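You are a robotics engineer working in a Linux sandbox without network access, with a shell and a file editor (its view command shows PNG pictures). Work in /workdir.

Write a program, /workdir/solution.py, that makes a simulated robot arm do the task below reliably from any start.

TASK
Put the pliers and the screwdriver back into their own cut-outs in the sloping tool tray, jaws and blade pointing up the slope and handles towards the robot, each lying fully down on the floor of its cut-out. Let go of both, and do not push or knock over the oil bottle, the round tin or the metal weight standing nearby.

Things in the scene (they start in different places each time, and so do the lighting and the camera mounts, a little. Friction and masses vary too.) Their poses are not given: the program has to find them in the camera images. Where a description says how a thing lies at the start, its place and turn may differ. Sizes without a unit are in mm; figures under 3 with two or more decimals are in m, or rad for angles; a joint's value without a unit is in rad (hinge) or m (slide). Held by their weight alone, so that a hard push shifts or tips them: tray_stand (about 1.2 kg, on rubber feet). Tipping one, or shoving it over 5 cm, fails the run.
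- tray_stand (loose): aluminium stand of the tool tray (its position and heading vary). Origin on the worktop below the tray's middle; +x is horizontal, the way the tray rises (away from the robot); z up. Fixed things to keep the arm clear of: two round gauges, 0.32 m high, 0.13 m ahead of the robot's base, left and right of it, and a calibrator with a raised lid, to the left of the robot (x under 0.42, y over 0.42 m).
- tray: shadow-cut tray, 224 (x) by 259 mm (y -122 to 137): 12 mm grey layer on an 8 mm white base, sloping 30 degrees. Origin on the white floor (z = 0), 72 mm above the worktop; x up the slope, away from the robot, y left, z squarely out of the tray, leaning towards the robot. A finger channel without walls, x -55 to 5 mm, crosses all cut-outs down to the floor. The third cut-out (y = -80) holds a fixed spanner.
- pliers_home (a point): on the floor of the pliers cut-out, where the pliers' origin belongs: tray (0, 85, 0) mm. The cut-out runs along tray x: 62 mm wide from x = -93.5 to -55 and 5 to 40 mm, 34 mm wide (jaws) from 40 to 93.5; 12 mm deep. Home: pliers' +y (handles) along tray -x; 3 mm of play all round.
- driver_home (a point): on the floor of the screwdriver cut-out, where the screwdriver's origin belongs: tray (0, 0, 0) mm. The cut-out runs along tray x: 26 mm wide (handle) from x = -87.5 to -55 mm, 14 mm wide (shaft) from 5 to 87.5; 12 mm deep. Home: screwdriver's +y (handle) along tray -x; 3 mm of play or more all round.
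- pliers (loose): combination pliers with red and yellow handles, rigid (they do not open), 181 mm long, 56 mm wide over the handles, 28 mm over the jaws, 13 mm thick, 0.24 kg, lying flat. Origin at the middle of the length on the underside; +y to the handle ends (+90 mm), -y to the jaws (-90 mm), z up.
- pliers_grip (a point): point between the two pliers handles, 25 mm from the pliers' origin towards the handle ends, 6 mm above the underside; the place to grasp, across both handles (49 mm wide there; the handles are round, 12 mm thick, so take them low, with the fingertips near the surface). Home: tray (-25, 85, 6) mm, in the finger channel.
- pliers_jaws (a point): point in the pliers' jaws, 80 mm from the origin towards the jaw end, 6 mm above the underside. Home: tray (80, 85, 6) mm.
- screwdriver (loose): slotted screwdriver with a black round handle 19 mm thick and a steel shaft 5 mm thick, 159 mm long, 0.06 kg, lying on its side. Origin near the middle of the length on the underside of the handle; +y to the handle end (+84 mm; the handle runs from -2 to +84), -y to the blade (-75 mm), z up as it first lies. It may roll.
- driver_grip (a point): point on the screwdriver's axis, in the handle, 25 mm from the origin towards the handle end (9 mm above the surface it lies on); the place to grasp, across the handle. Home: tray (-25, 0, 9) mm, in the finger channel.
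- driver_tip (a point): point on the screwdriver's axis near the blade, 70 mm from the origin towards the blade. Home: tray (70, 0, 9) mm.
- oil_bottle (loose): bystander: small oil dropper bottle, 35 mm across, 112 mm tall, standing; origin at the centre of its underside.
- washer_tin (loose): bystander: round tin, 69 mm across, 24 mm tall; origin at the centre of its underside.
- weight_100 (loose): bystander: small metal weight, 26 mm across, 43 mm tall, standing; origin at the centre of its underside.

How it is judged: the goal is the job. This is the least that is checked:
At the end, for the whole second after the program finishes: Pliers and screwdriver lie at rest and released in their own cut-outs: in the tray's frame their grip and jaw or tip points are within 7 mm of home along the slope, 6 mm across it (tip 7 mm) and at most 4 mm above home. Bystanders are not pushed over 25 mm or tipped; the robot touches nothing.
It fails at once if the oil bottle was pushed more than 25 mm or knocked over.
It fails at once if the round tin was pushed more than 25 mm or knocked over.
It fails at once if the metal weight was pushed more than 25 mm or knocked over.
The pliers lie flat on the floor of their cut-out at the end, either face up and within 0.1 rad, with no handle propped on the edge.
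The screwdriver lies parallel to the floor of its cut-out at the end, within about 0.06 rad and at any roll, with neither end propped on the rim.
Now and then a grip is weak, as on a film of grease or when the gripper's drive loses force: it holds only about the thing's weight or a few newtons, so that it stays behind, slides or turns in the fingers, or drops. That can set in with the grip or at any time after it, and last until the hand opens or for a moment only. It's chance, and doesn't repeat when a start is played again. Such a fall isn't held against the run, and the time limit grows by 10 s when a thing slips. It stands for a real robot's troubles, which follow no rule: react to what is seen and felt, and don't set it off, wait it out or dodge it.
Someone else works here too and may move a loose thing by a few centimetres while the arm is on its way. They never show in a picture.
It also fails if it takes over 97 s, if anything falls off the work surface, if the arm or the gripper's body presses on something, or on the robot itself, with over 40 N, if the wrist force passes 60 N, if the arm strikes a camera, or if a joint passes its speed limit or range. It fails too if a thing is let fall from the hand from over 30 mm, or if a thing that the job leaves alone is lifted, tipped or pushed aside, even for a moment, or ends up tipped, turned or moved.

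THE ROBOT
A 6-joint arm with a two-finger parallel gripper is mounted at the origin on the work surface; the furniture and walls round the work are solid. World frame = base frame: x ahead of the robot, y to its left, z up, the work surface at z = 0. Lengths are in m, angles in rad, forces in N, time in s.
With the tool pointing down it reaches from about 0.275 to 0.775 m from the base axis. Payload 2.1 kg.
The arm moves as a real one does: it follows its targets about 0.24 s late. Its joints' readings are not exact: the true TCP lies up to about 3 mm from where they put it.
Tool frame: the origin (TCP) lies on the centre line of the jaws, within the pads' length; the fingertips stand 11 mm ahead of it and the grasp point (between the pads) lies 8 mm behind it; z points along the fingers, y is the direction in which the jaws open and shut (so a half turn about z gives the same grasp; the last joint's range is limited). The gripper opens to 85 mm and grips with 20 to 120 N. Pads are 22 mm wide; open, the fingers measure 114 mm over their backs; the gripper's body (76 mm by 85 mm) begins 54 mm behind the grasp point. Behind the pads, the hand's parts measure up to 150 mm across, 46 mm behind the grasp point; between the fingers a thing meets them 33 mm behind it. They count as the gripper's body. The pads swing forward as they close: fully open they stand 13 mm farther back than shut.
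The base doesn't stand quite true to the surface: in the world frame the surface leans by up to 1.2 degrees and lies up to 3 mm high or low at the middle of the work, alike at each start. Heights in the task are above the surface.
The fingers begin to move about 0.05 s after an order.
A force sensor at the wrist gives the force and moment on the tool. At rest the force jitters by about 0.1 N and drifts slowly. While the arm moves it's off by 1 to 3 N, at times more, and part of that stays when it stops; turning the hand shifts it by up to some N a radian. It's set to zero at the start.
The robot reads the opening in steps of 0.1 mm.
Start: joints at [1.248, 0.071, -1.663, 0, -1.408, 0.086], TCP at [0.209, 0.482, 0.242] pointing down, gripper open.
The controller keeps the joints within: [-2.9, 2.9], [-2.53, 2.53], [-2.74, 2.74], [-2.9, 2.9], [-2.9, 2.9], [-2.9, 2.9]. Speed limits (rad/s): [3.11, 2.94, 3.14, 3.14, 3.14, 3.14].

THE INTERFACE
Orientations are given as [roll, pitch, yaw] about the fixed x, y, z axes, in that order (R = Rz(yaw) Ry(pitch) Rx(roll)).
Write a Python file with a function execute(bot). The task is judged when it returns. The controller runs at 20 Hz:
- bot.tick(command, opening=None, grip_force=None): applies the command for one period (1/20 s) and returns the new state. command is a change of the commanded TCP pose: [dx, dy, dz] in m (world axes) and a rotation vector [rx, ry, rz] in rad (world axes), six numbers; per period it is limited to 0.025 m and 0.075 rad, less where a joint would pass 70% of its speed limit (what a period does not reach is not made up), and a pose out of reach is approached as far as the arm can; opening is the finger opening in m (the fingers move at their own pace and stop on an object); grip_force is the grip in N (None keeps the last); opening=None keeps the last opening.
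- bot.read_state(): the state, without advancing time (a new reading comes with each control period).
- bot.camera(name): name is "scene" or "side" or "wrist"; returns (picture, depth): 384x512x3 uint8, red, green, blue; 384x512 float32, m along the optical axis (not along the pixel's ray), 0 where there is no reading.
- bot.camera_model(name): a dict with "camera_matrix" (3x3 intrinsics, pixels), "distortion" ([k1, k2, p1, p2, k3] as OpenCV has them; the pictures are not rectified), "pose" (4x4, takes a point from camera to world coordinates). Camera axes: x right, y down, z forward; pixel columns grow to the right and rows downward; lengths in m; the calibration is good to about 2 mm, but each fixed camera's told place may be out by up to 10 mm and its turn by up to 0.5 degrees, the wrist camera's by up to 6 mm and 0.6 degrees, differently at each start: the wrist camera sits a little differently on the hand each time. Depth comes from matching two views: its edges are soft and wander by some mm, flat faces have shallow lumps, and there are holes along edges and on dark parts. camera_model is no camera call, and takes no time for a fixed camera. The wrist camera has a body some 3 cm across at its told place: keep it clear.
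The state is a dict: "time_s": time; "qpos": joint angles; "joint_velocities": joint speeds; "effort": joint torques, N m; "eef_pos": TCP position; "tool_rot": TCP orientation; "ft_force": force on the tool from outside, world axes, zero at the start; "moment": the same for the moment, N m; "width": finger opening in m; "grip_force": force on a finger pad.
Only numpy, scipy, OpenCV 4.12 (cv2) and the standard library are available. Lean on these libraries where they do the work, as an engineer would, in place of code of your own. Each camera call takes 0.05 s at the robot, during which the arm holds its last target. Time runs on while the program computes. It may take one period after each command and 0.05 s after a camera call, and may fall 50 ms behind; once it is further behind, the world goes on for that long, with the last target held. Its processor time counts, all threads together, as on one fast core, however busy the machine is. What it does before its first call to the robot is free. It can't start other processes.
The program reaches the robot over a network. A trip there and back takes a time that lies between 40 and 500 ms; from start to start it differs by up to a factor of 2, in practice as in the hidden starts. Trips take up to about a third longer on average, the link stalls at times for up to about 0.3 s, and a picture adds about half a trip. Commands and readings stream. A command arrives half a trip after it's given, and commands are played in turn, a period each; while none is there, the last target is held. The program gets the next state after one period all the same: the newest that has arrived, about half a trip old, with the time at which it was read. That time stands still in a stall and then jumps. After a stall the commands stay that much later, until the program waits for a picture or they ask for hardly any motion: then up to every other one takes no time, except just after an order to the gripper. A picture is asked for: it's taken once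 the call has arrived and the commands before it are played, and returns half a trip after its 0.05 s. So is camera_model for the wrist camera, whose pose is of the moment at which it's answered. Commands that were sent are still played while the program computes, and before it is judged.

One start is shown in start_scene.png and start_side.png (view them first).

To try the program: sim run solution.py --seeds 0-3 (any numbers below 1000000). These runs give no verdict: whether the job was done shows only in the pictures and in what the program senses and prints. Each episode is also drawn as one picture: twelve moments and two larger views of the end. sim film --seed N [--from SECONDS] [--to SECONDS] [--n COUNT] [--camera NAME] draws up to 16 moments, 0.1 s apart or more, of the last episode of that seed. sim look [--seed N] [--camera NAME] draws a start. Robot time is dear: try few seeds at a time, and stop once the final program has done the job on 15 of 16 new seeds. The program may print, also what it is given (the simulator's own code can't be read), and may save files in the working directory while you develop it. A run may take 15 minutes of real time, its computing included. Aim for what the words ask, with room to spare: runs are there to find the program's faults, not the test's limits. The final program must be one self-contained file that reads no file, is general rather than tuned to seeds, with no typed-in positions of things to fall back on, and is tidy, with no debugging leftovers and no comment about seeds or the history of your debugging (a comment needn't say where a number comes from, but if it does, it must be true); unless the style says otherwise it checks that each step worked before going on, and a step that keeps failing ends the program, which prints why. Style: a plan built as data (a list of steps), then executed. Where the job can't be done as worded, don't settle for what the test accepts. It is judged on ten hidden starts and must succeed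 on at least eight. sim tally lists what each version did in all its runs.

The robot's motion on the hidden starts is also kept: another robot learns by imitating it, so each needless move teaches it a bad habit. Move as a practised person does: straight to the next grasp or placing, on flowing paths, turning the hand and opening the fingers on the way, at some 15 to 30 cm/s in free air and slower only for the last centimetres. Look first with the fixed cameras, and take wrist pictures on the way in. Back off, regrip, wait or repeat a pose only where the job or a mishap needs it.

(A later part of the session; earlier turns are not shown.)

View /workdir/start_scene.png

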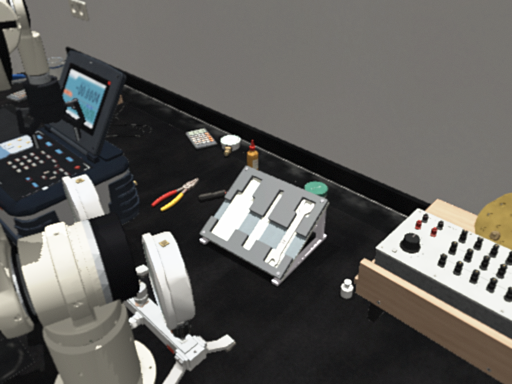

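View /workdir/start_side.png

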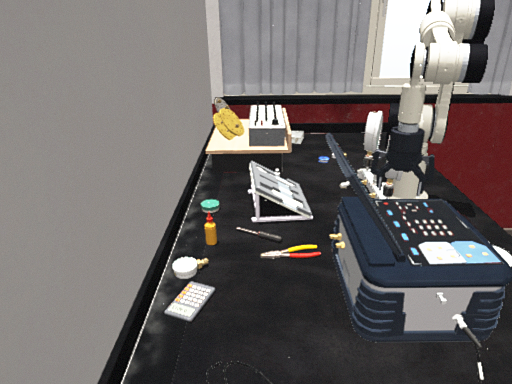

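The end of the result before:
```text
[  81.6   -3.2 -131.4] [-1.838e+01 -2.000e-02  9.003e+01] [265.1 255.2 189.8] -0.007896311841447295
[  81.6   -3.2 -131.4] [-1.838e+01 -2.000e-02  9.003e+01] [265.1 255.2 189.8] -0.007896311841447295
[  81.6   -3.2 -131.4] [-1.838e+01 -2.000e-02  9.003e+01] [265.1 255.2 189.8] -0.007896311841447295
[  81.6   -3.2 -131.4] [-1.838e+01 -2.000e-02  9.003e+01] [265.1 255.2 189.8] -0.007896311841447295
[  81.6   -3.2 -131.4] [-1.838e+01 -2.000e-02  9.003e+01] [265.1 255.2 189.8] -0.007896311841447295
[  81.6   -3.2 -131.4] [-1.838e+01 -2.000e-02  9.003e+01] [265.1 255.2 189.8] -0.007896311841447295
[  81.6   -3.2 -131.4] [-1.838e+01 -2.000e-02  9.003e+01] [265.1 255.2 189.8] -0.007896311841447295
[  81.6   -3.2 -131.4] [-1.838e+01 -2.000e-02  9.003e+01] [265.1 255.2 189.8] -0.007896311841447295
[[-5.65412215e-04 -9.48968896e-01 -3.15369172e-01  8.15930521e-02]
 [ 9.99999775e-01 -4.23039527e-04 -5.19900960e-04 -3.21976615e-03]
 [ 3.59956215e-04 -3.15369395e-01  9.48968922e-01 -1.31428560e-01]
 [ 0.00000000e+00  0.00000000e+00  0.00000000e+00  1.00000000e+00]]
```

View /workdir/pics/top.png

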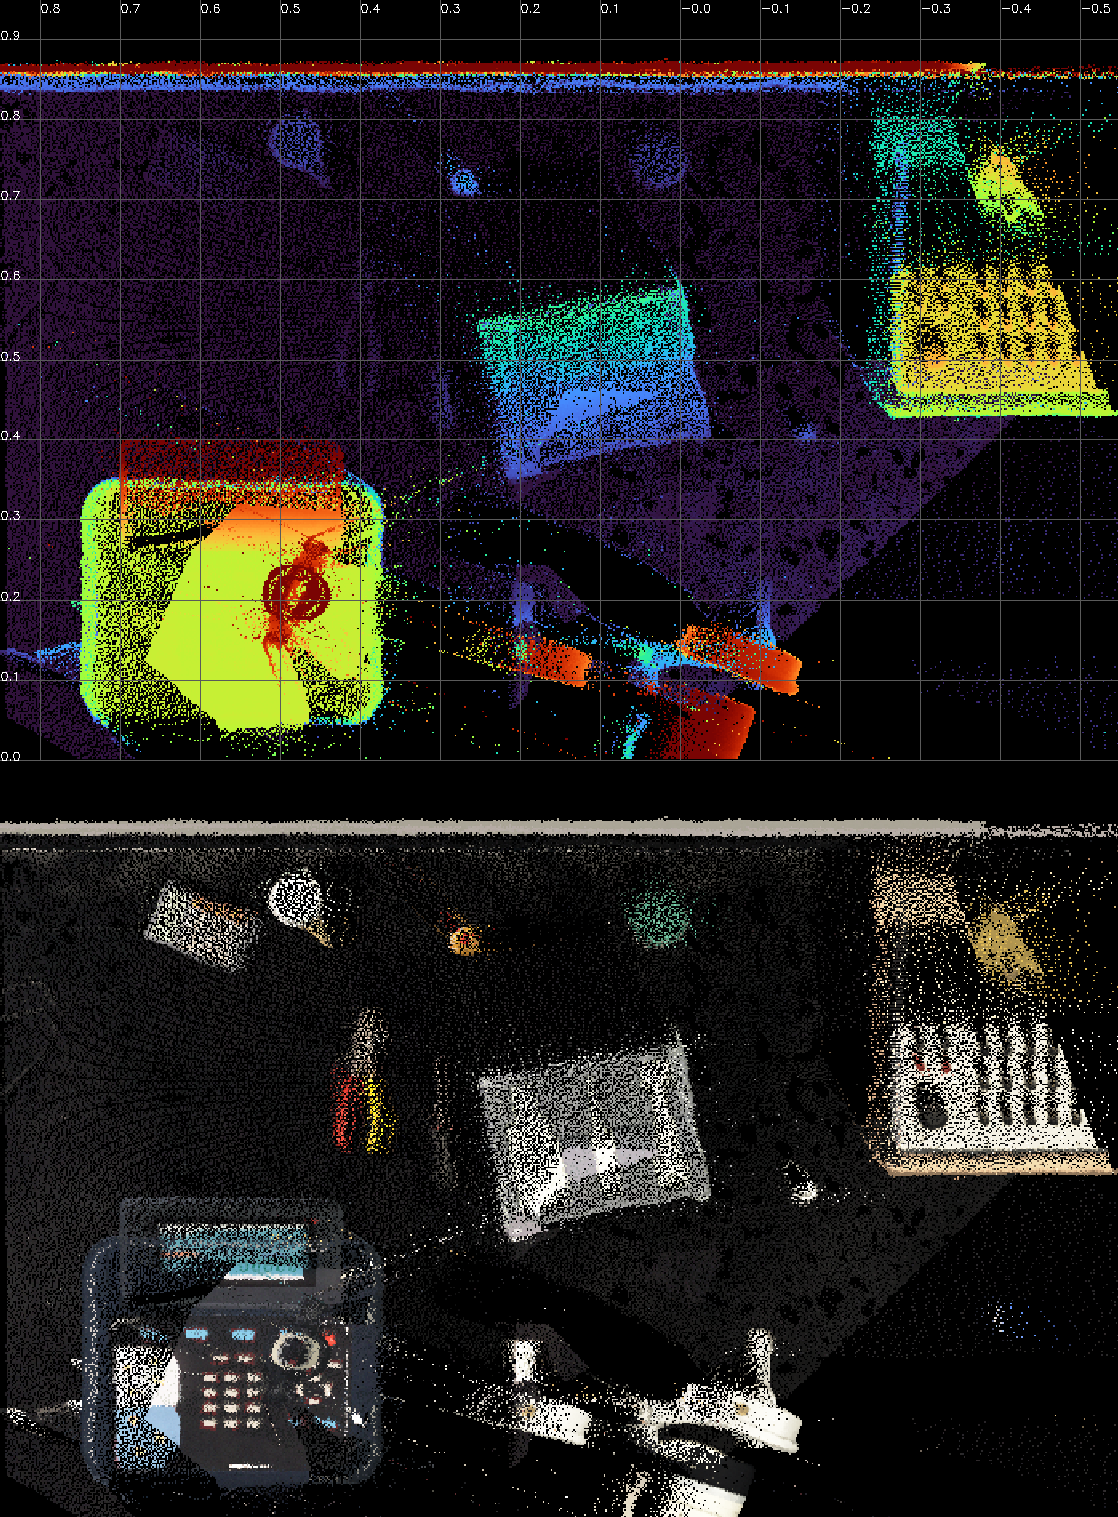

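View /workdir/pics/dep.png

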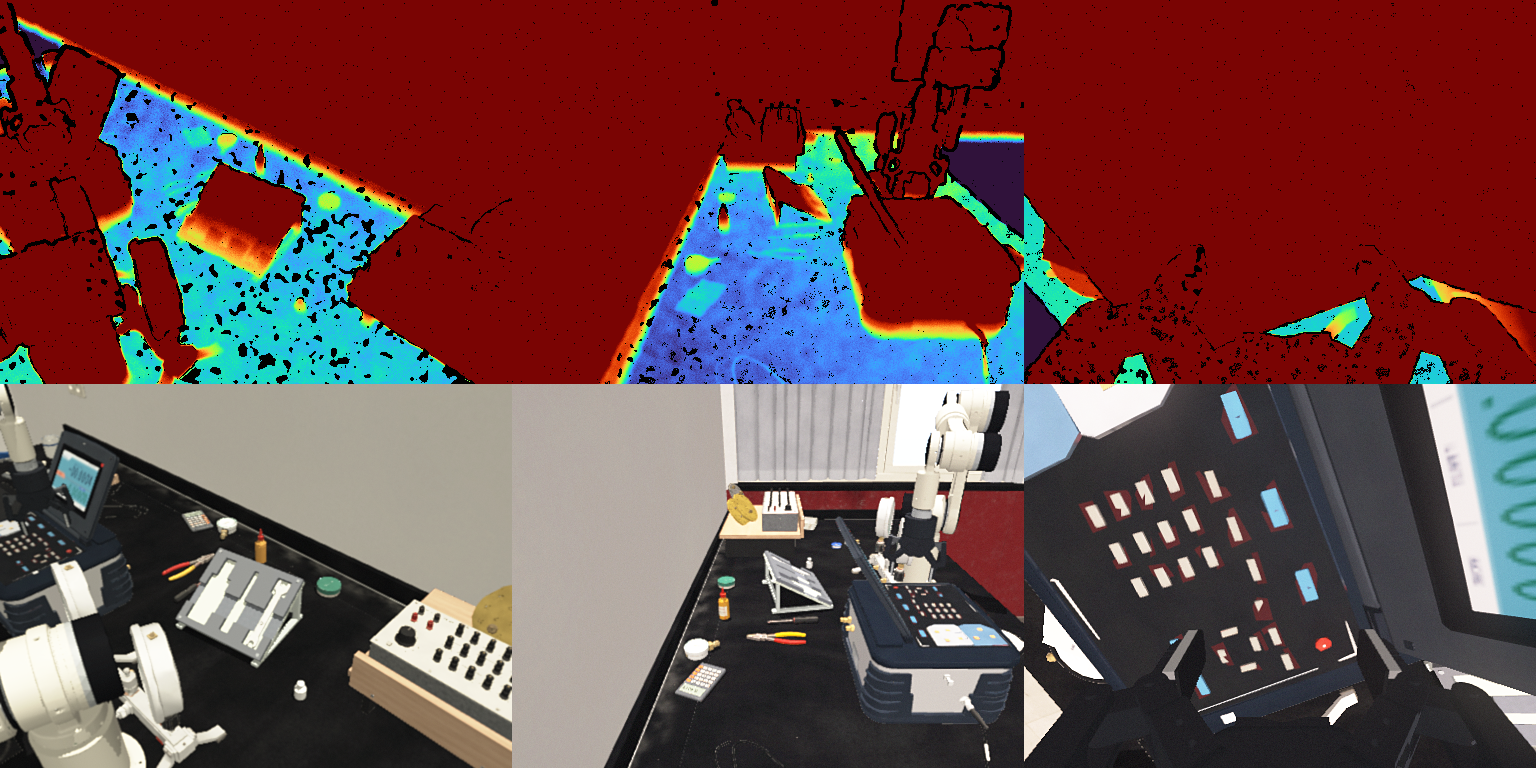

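```bash
cd /workdir; cat > ex.py <<'E'
import numpy as np, pickle
from scipy.spatial.transform import Rotation as Rot
def ori(yaw,tilt=0): return Rot.from_euler('z',yaw)*Rot.from_euler('y',-tilt)*Rot.from_euler('x',np.pi)
def execute(bot):
    s=bot.read_state(); c=[s['eef_pos'].copy(),Rot.from_euler('xyz',s['tool_rot'])]
    log=[];pics={}
    def tick(d,**k):
        s=bot.tick(d,**k); log.append((c[0].copy(),c[1].as_rotvec(),s)); return s
    def go(p,R,T,settle=10,**k):
        p0,R0=c; n=int(T*20); rv=(R*R0.inv()).as_rotvec(); u=np.linspace(0,1,n+1); u=u**3*(10-15*u+6*u*u)
        for a in np.diff(u):
            d=np.r_[(np.array(p)-p0)*a,rv*a]; c[0]=c[0]+d[:3]; c[1]=Rot.from_rotvec(d[3:])*c[1]; tick(d,**k)
        for i in range(settle): tick(np.zeros(6))
    def pic(n,cams=('wrist',)):
        for cam in cams:
            a=bot.camera(cam); s=bot.read_state(); pics[n+'_'+cam]=a+(bot.camera_model(cam),s)
        print(n,np.round(s['eef_pos']-c[0],4),np.round(s['qpos'],2),np.round(s['ft_force'],1),s['width'],s['grip_force'])
    pic('start',('scene','side','wrist'))
    go([.33,.30,.25],ori(.4),1.5,0)
    go([.50,.33,.18],ori(0),1.3); pic('high')
    go([.50,.40,.07],ori(0),1.2,opening=.07); pic('pl',('wrist','side','scene'))
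    go([.47,.32,.10],ori(0),1.0,opening=.04); pic('sd',('wrist',))
    go([.44,.25,.22],ori(.1,.25),1.0,0)
    R=ori(.2,np.radians(30)); o=np.array([.475,.11,.072]); T=(R*Rot.from_euler('x',np.pi)).as_matrix()
    go(o+T@[-.025,.085,.07],R,1.2,opening=.05); pic('tp',('wrist','side','scene'))
    go(o+T@[-.025,0,.07],R,1.,opening=.019); pic('ts',('wrist','side'))
    go(o+T@[-.025,0,.15],R*Rot.from_euler('x',.3),1.,opening=.0); pic('th',('wrist',))
    pickle.dump((log,pics),open('/workdir/ex1.pkl','wb'))
E
sim run ex.py --seeds 1-1
cat > v3.py <<'E'
from lib import *
log,pics=pickle.load(open('ex1.pkl','rb'))
o=[]
for n in ['high','pl','sd','tp','ts','th']:
    o.append(pics[n+'_wrist'][0][...,::-1])
cv2.imwrite('pics/w.png',cv2.resize(np.vstack([np.hstack(o[:3]),np.hstack(o[3:])]),None,fx=1.3,fy=1.3,interpolation=cv2.INTER_CUBIC))
o=[pics[n][0][...,::-1] for n in ['pl_side','pl_scene','tp_side','tp_scene']]
cv2.imwrite('pics/f.png',cv2.resize(np.vstack([np.hstack(o[:2]),np.hstack(o[2:])]),None,fx=1.5,fy=1.5,interpolation=cv2.INTER_CUBIC))
E
python v3.py
```

View /workdir/pics/w.png

View /workdir/pics/f.png

```text
seed 1: stopped at 5.89 s: the arm or the gripper's body pressed on something with over 40 N (arm wrist1 on calibrator_c29) (5.89 s)
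  peaks (forces smoothed over 0.04 s; joint_speed as a share of its limit): {'wrist_N': 3.76, 'joint_speed': 0.22}
  printed:
    start [-0.  0.  0.] [ 1.25  0.07 -1.66  0.   -1.41  0.09] [-0. -0. -0.] 0.085344 0.0
    high [-0.0001  0.0002  0.0005] [ 0.66  0.32 -1.51 -0.   -1.32  0.66] [-2.  -0.1 -0.1] 0.085344 0.0
seed 1 drawn, picture: /workdir/pics/film_9_1.png
1 run
Traceback (most recent call last):
  File "/workdir/v3.py", line 2, in <module>
    log,pics=pickle.load(open('ex1.pkl','rb'))
                         ~~~~^^^^^^^^^^^^^^^^
FileNotFoundError: [Errno 2] No such file or directory: 'ex1.pkl'
```

```text
The path /workdir/pics/w.png does not exist. Please provide a valid path.
```

```text
The path /workdir/pics/f.png does not exist. Please provide a valid path.
```

```bash
cd /workdir; sim film --seed 1 --from 4.5 --to 5.9 --n 4 --camera side;  sim film --seed 1 --from 4.5 --to 5.9 --n 4 --camera scene; ls pics
```

View /workdir/pics/film_9_1.png

```text
picture: /workdir/pics/part_0_1.png
picture: /workdir/pics/part_1_1.png
all.png
dep.png
film_1_0.png
film_8_1.png
film_8_2.png
film_8_3.png
film_8_4.png
film_8_5.png
film_8_6.png
film_8_7.png
film_9_1.png
part_0_1.png
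part_1_1.png
top.png
```

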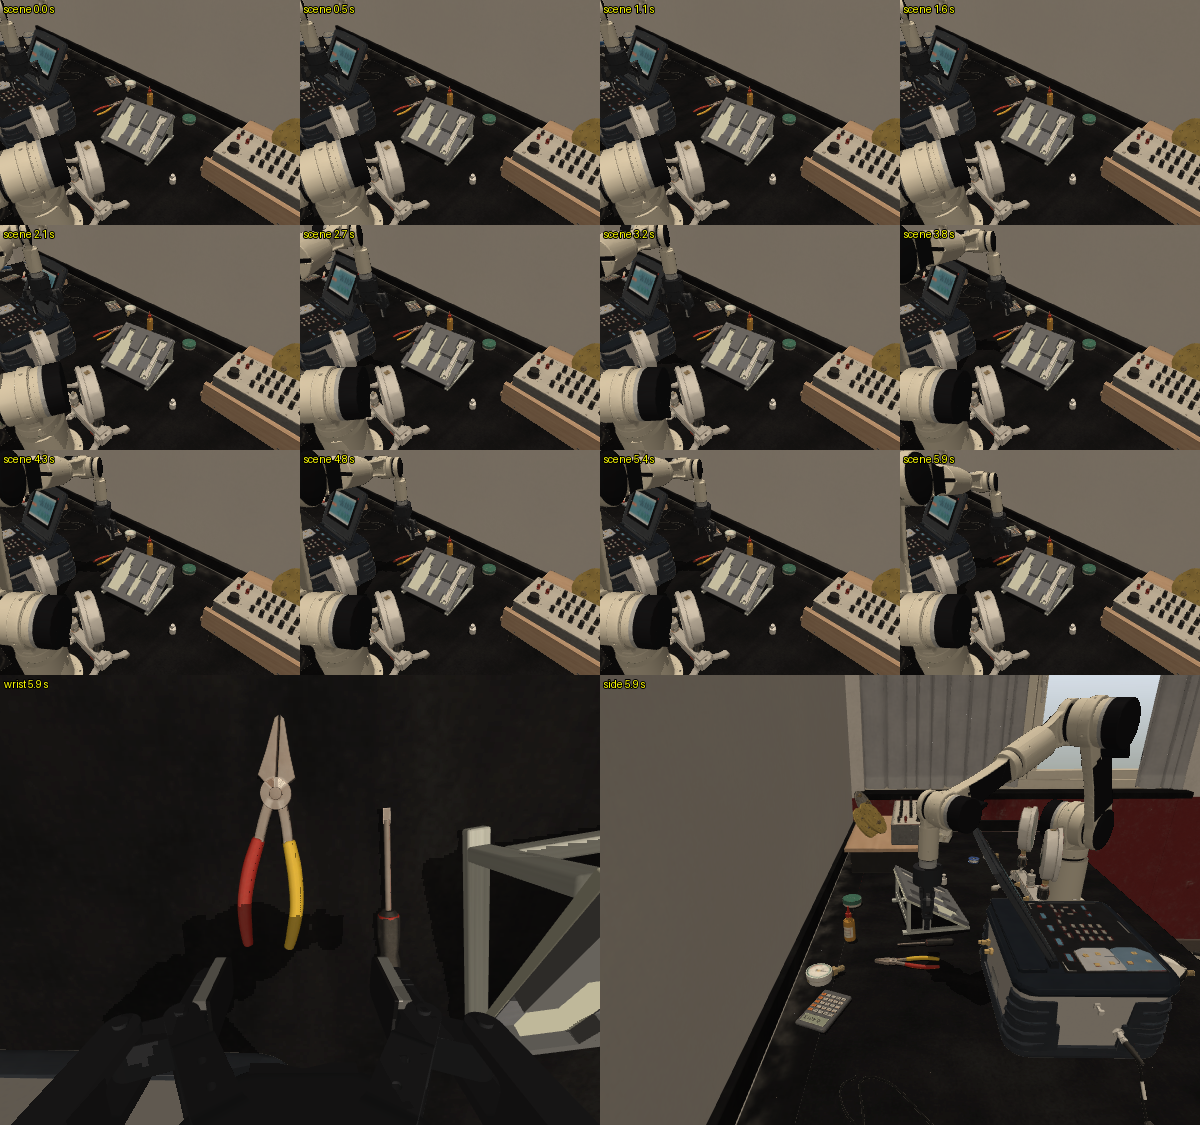

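View /workdir/pics/part_0_1.png

View /workdir/pics/part_1_1.png

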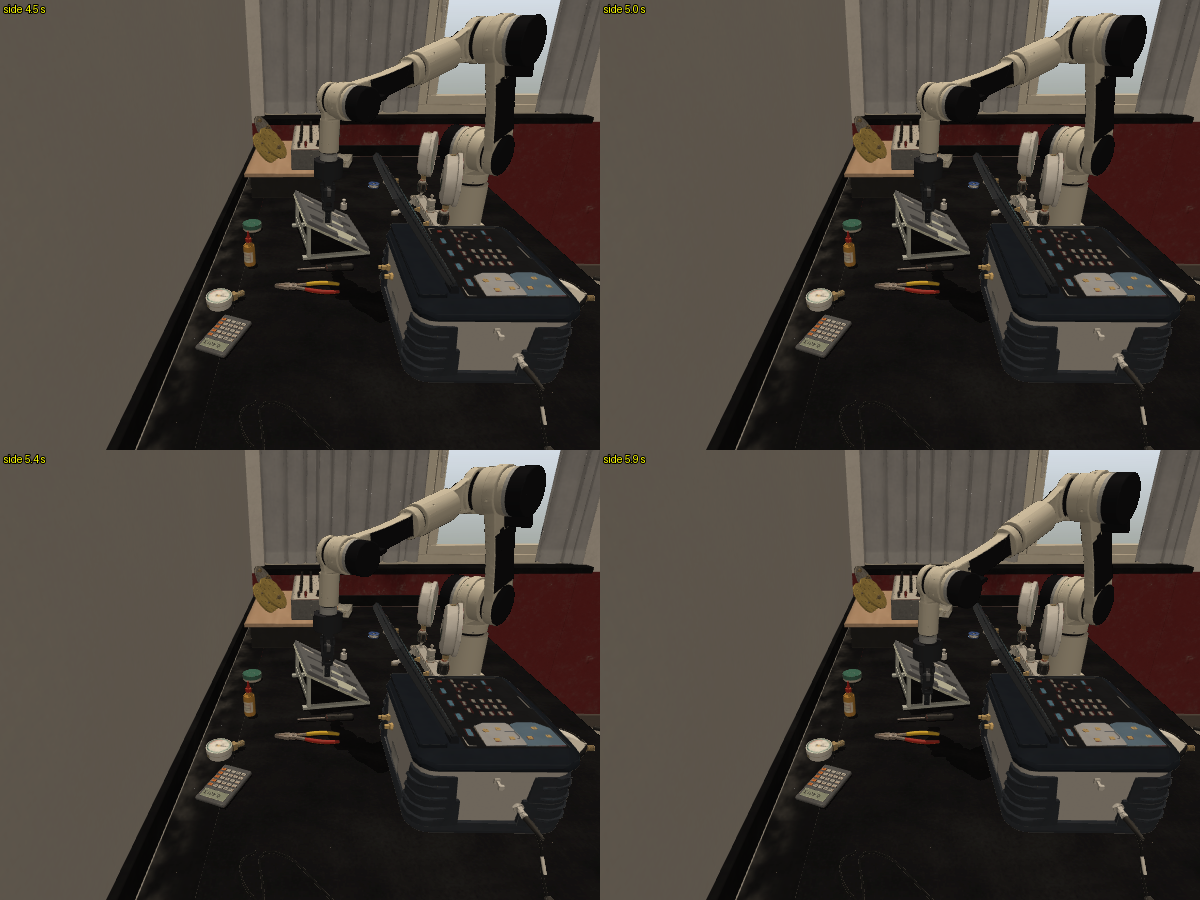

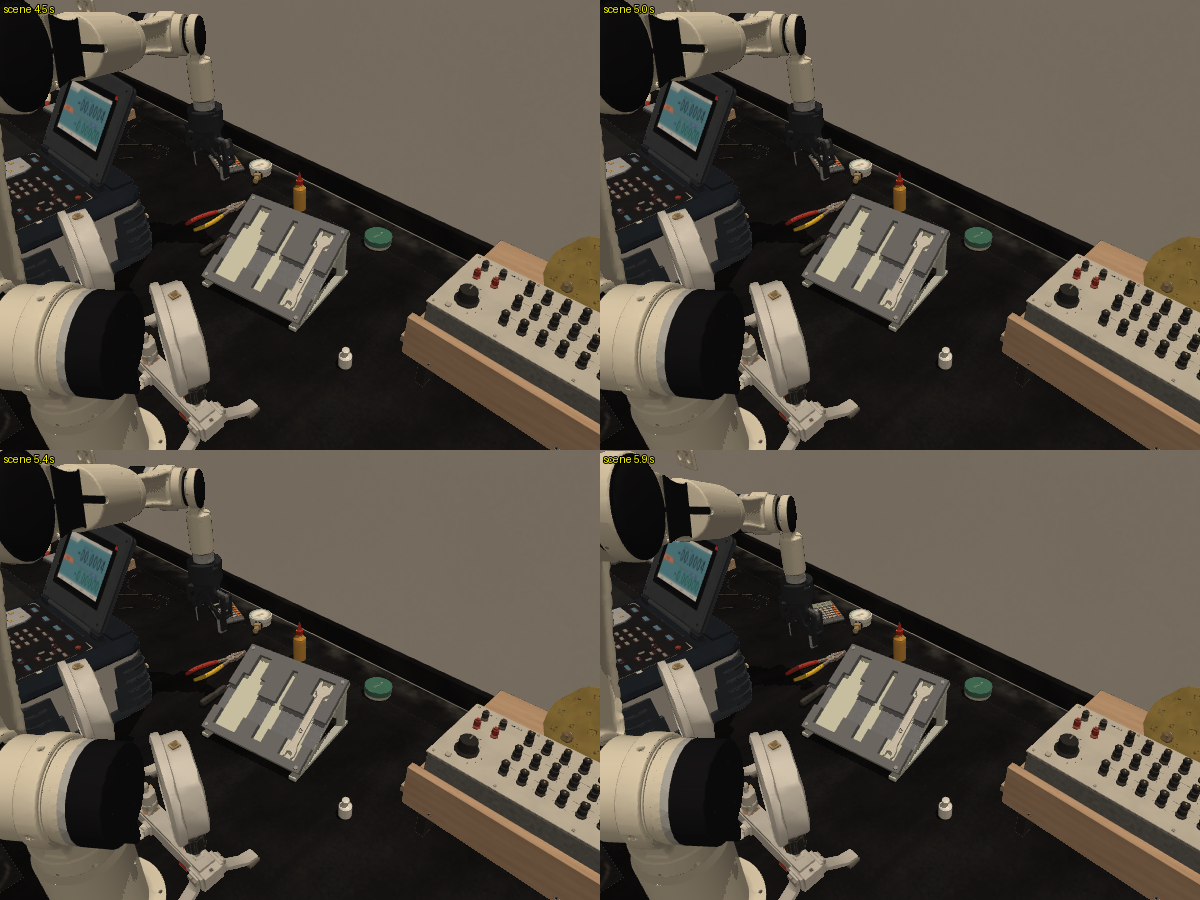

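```bash
cd /workdir; python - <<'E'
s=open('ex.py').read()
i=s.index("    pic('start'")
s=s[:i]+'''    ALL=('wrist','side','scene')
    pic('start',('scene','side','wrist'))
    go([.33,.28,.25],ori(.4),1.5,0)
    go([.50,.33,.18],ori(0),1.3); pic('high',ALL)
    go([.52,.39,.08],ori(0,-.3),1.4,opening=.07); pic('pl',ALL)
    go([.48,.32,.10],ori(0,-.15),1.0,opening=.04); pic('sd',ALL)
    go([.44,.25,.22],ori(.1,.25),1.0,0)
    R=ori(.2,np.radians(30)); o=np.array([.475,.11,.072]); T=(R*Rot.from_euler('x',np.pi)).as_matrix()
    go(o+T@[-.025,.085,.07],R,1.2,opening=.05); pic('tp',ALL)
    go(o+T@[-.025,0,.07],ori(.2,np.radians(15)),1.,opening=.019); pic('ts',ALL)
    go(o+T@[-.025,0,.15],R*Rot.from_euler('x',.3),1.,opening=.0); pic('th',ALL)
'''
s=s.replace("        print(n,","        pickle.dump((log,pics),open('/workdir/ex1.pkl','wb'))\n        print(n,")
open('ex.py','w').write(s)
E
sim run ex.py --seeds 1-1; python v3.py
```

View /workdir/pics/w.png

View /workdir/pics/f.png

```text
seed 1: ran (21.32 s)
  peaks (forces smoothed over 0.04 s; joint_speed as a share of its limit): {'wrist_N': 0.74, 'joint_speed': 0.36}
  printed:
    start [-0.  0.  0.] [ 1.25  0.07 -1.66  0.   -1.41  0.09] [-0. -0. -0.] 0.085344 0.0
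    high [0.0001 0.0002 0.0002] [ 0.66  0.32 -1.51 -0.   -1.32  0.66] [-2.1 -0.1 -0.1] 0.085344 0.0
    pl [0.0001 0.0002 0.0002] [ 0.63  0.78 -1.09  0.17 -1.52  0.6 ] [-1.6 -0.1  0.3] 0.06999999999999999 0.0
    sd [0.0001 0.0002 0.0002] [ 0.62  0.44 -1.51  0.09 -1.31  0.59] [-1.6 -0.1  0.1] 0.039984 0.0
    tp [0.0001 0.0002 0.0002] [ 0.69 -0.53 -2.55 -0.38 -0.69  0.73] [-2.1 -0.1 -0.7] 0.049951999999999996 0.0
    ts [0.0001 0.0002 0.0002] [ 0.37 -0.35 -2.32 -0.06 -0.91  0.2 ] [-2.2 -0.2 -0.3] 0.01904 0.0
    th [0.0001 0.0002 0.0002] [ 0.04 -0.8  -2.49  0.44 -1.02 -0.39] [-1.7 -0.7 -1.2] 0.0 0.0
seed 1 drawn, picture: /workdir/pics/film_10_1.png
1 run
```

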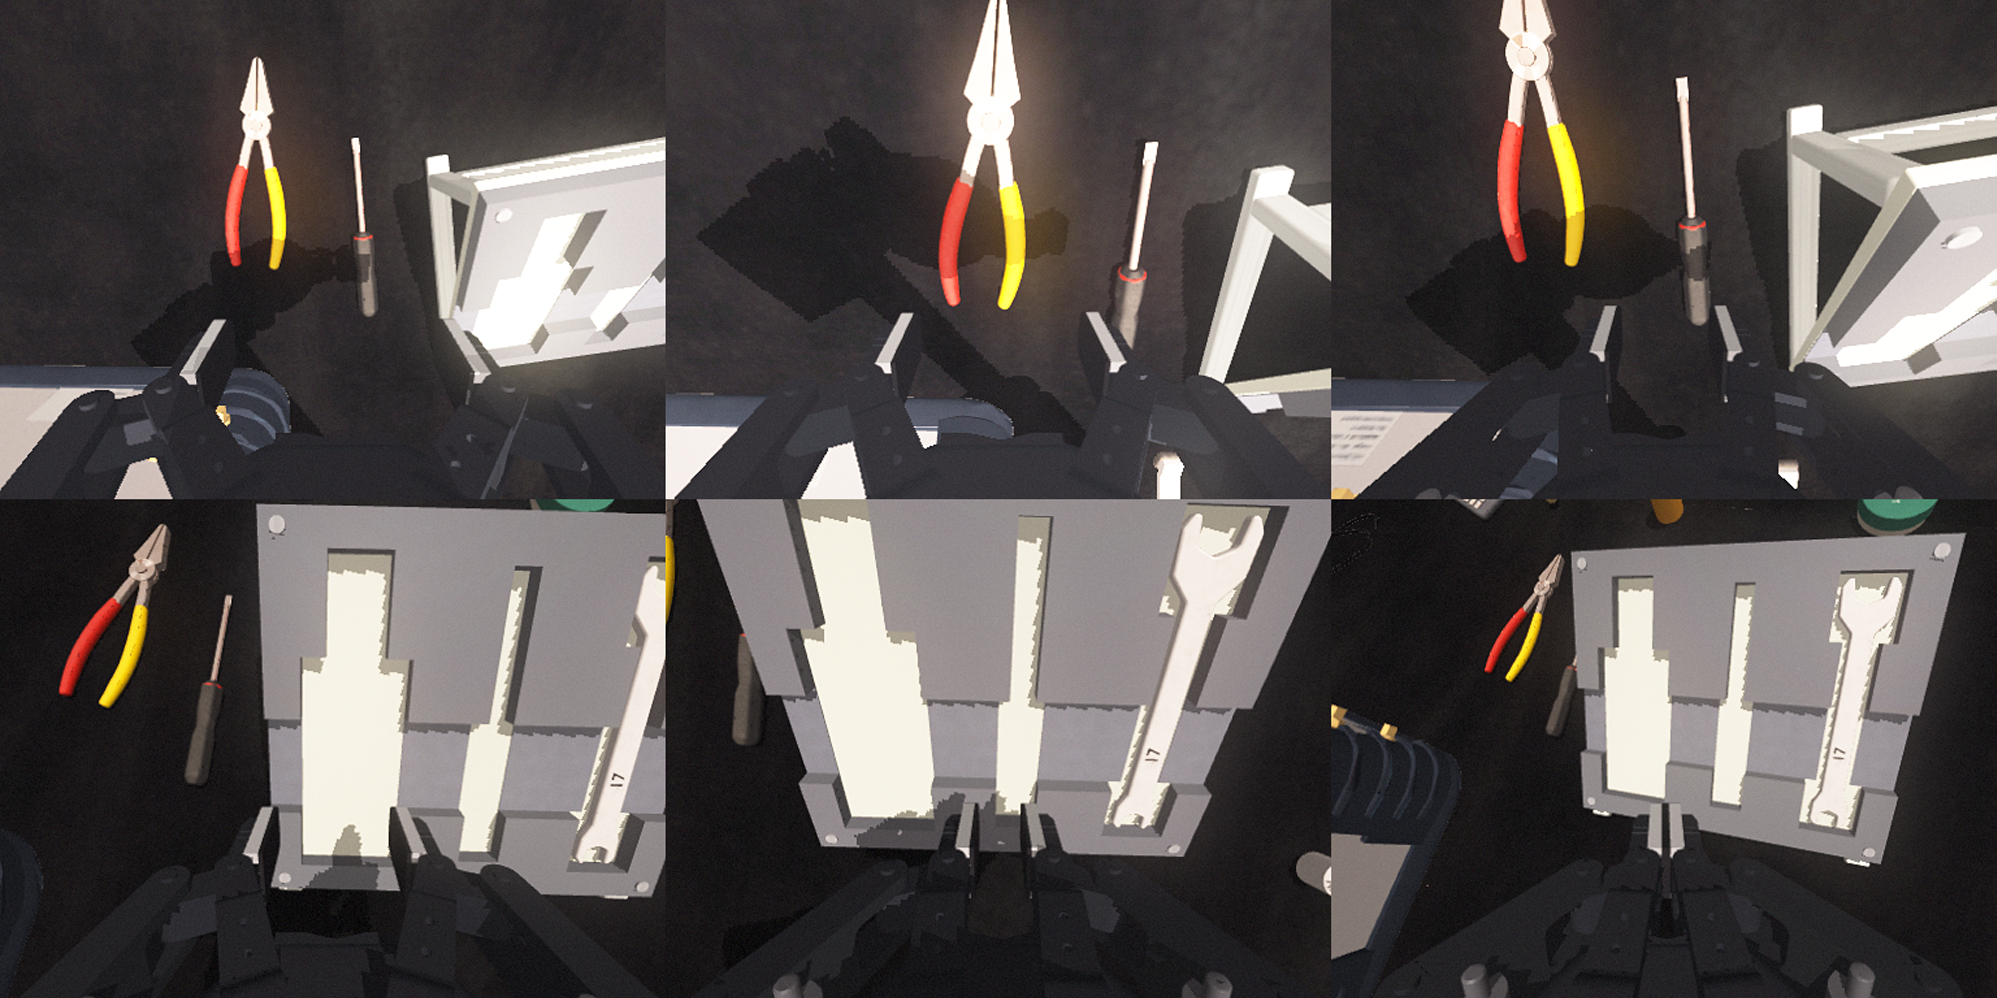

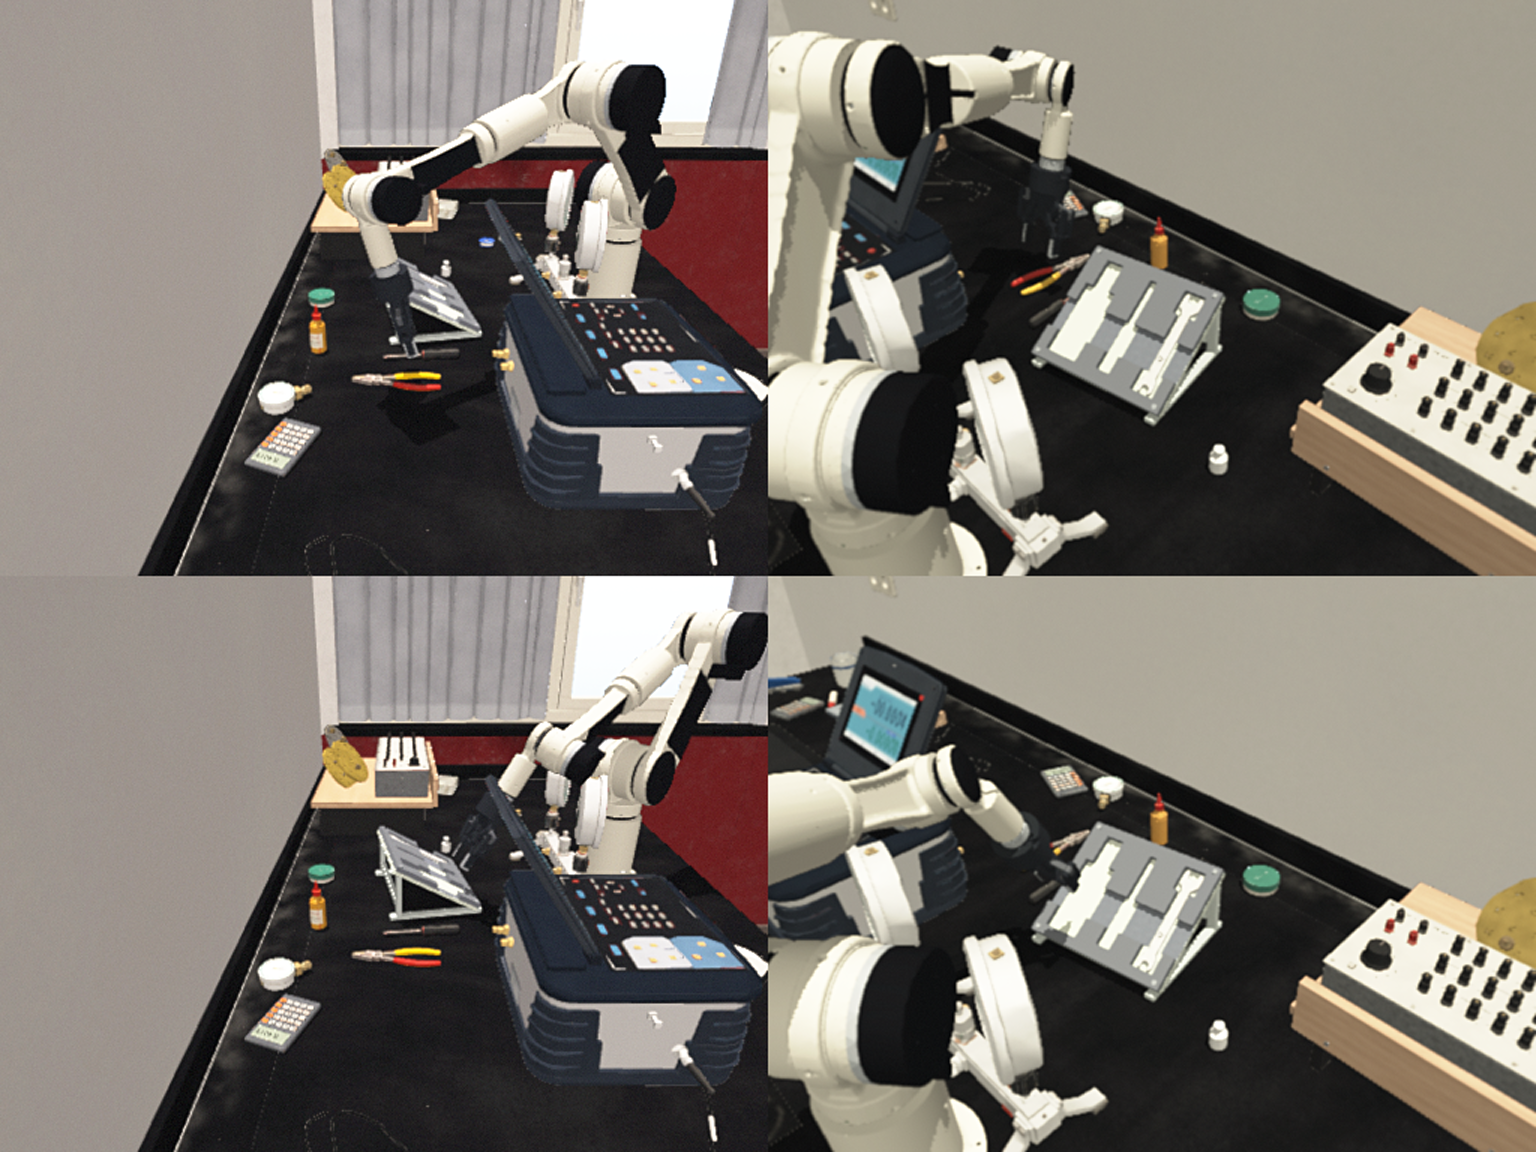

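```bash
cd /workdir; cat > kin.py <<'E'
from lib import *
from scipy.optimize import least_squares
log,pics=pickle.load(open('ex1.pkl','rb'))
Q=np.array([s['qpos'] for _,_,s in log]);P=np.array([s['eef_pos'] for _,_,s in log]);R=Rot.from_euler('xyz',[s['tool_rot'] for _,_,s in log])
def fk(q,x,sg):
    h,a,l1,e,l2,l3,oy,ox=x
    n=len(q);Rr=Rot.from_euler('z',q[:,0]);p=Rr.apply([a,oy,h])
    Rr=Rr*Rot.from_euler('y',sg[0]*q[:,1]);p=p+Rr.apply([0,0,l1])
    Rr=Rr*Rot.from_euler('y',sg[1]*q[:,2]);p=p+Rr.apply([e,0,l2])
    Rr=Rr*Rot.from_euler('z',sg[2]*q[:,3])*Rot.from_euler('y',sg[3]*q[:,4]);p=p+Rr.apply([ox,0,l3])
    return p,Rr*Rot.from_euler('z',sg[4]*q[:,5])
import itertools
for sg in itertools.product([1,-1],repeat=5):
    d=(fk(Q,np.zeros(8),sg)[1].inv()*R); sp=(d*d[0].inv()).magnitude().max()
    if sp<.05:
        print(sg,sp,d[0].as_rotvec())
        r=least_squares(lambda x:(fk(Q,x,sg)[0]-P).ravel(),[.3,0,.4,0,.4,.3,0,0]);print(np.round(r.x,4),abs(r.fun).max())
C=np.array([c for c,_,_ in log]);t=np.array([s['time_s'] for _,_,s in log])
for i in range(25,72): print(i,t[i],np.round(C[i]*1e3,1),np.round((P[i]-C[i])*1e3,1),np.round(log[i][2]['ft_force'],1))
print([ (round(s['time_s'],2),round(s['width'],4)) for _,_,s in log[100:120]])
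E
python kin.py
```

```text
(1, -1, 1, -1, 1) 1.120707735866654e-15 [-1.89720972e-16  4.42880958e-16  3.14159265e+00]
[ 0.2914  0.0121  0.3506 -0.0005  0.4747  0.327  -0.0451 -0.0168] 0.02434545053183823
25 2.3 [327.7 283.9 249.8] [-37.6  65.8  -1.3] [0.5 0.  0.3]
26 2.35 [329.  281.7 249.9] [-32.4  57.   -0.9] [-0.8 -0.   0.7]
27 2.4 [329.7 280.5 250. ] [-27.1  48.   -0.6] [-0.4 -1.4  1.2]
28 2.45 [330.  280.1 250. ] [-21.9  39.1  -0.3] [-1.  -1.6  0.4]
29 2.5 [330. 280. 250.] [-17.   30.8  -0. ] [-0.2 -0.1  0.2]
30 2.55 [330.1 280.  250. ] [-12.9  23.5   0.3] [-1.  -0.3 -0.6]
31 2.6 [330.7 280.2 249.7] [-10.   17.1   0.7] [-1.3 -0.2  0.4]
32 2.6583 [332.2 280.6 249.1] [-8.3 11.   1.4] [-0.8 -0.6  1. ]
33 2.7 [334.8 281.4 248. ] [-9.3  7.2  2.5] [-1.  -1.2  0.5]
34 2.75 [338.9 282.6 246.3] [-11.9   3.4   4.1] [-1.1 -0.7  0.6]
35 2.8 [344.3 284.2 244.1] [-16.4  -0.    6.3] [-1.3 -0.6  0.5]
36 2.8417 [351.2 286.2 241.3] [-22.7  -3.    9. ] [-1.1 -0.5  0. ]
37 2.9 [359.5 288.7 237.9] [-30.3  -6.4  12.3] [-1.4 -0.1  0.1]
38 2.95 [369.  291.5 234. ] [-39.3  -9.8  16. ] [-1.9 -0.4  0.1]
39 3.0 [379.5 294.6 229.6] [-48.8 -13.1  19.9] [-2.2 -0.6  0. ]
40 3.05 [390.9 297.9 224.9] [-57.9 -15.9  23.9] [-1.8 -1.  -0.2]
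41 3.1 [402.8 301.4 220. ] [-66.6 -18.6  27.9] [-1.9 -0.6  0. ]
42 3.15 [415. 305. 215.] [-74.5 -20.9  31.4] [-1.6 -0.4  0.7]
43 3.2 [427.2 308.6 210. ] [-81.3 -23.   34.3] [-1.  -0.4 -0.7]
44 3.25 [439.1 312.1 205.1] [-86.7 -24.6  36.6] [-1.5  0.3 -0.6]
45 3.3 [450.5 315.4 200.4] [-90.5 -25.7  38.2] [-1.9  0.  -0.3]
46 3.3417 [461.  318.5 196. ] [-93.8 -26.7  39.6] [-2.7 -0.7 -0.5]
47 3.3833 [470.5 321.3 192.1] [-95.5 -27.1  40.4] [-1.9 -1.5 -0.3]
48 3.45 [478.8 323.8 188.7] [-90.  -25.4  38.2] [-2.  -0.1  1. ]
49 3.5 [485.7 325.8 185.9] [-85.9 -24.2  36.4] [-2.5 -0.2 -0.1]
50 3.5583 [491.1 327.4 183.7] [-78.2 -22.   33.1] [-2.5 -0.5 -0.7]
51 3.5917 [495.2 328.6 182. ] [-74.6 -21.   31.5] [-1.9 -0.3 -1.4]
52 3.65 [497.8 329.4 180.9] [-64.2 -18.   27. ] [-1.4 -0.1 -1.5]
53 3.7 [499.3 329.8 180.3] [-55.  -15.4  22.8] [-1.8 -0.6 -0.9]
54 3.75 [499.9 330.  180. ] [-45.5 -12.8  18.6] [ 0.   0.1 -0.1]
55 3.8 [500. 330. 180.] [-36.4 -10.2  14.4] [-0.6 -0.3 -0. ]
56 3.8417 [500. 330. 180.] [-29.5  -8.4  11.3] [-1.6  0.4 -0.5]
57 3.9 [500. 330. 180.] [-21.3  -6.1   7.4] [-2.2  0.1 -0.7]
58 3.95 [500. 330. 180.] [-15.5  -4.5   4.7] [-2.6 -0.3 -1.8]
59 4.0 [500. 330. 180.] [-11.   -3.3   2.6] [-1.8  0.2 -0.7]
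60 4.05 [500. 330. 180.] [-7.7 -2.4  1.3] [-1.5  0.5 -0.1]
61 4.0917 [500. 330. 180.] [-5.6 -1.7  0.7] [-1.6  0.  -0.4]
62 4.15 [500. 330. 180.] [-3.6 -1.   0.6] [-1.6 -0.2  0.1]
63 4.2 [500. 330. 180.] [-2.5 -0.6  0.8] [-2.  -0.3  0. ]
64 4.25 [500. 330. 180.] [-1.7 -0.2  1.1] [-1.9 -0.4 -0.1]
65 4.3 [500. 330. 180.] [-1.1  0.   1.2] [-1.9  0.   0. ]
66 5.425 [500. 330. 180.] [0.1 0.1 0.3] [-2.  -0.1 -0. ]
67 5.475 [500.1 330.2 179.7] [ 0.  -0.   0.6] [-2.1 -0.1 -0. ]
68 5.525 [500.2 330.6 179. ] [-0.1 -0.5  1.3] [-2.  -0.1  0.1]
69 5.575 [500.5 331.4 177.7] [-0.4 -1.3  2.6] [-2.1 -0.1  0. ]
70 5.625 [500.9 332.6 175.7] [-0.8 -2.4  4.5] [-2.1 -0.1 -0.1]
71 5.675 [501.4 334.2 173.1] [-1.3 -4.   7.2] [-2. -0.  0.]
[(7.12, 0.07), (7.17, 0.07), (7.22, 0.07), (7.28, 0.07), (8.43, 0.07), (8.47, 0.07), (8.53, 0.07), (8.57, 0.07), (8.62, 0.0665), (8.68, 0.0595), (8.71, 0.0545), (8.77, 0.0457), (8.82, 0.0402), (8.88, 0.04), (8.93, 0.04), (8.97, 0.04), (9.03, 0.04), (9.07, 0.04), (9.12, 0.04), (9.18, 0.04)]
```

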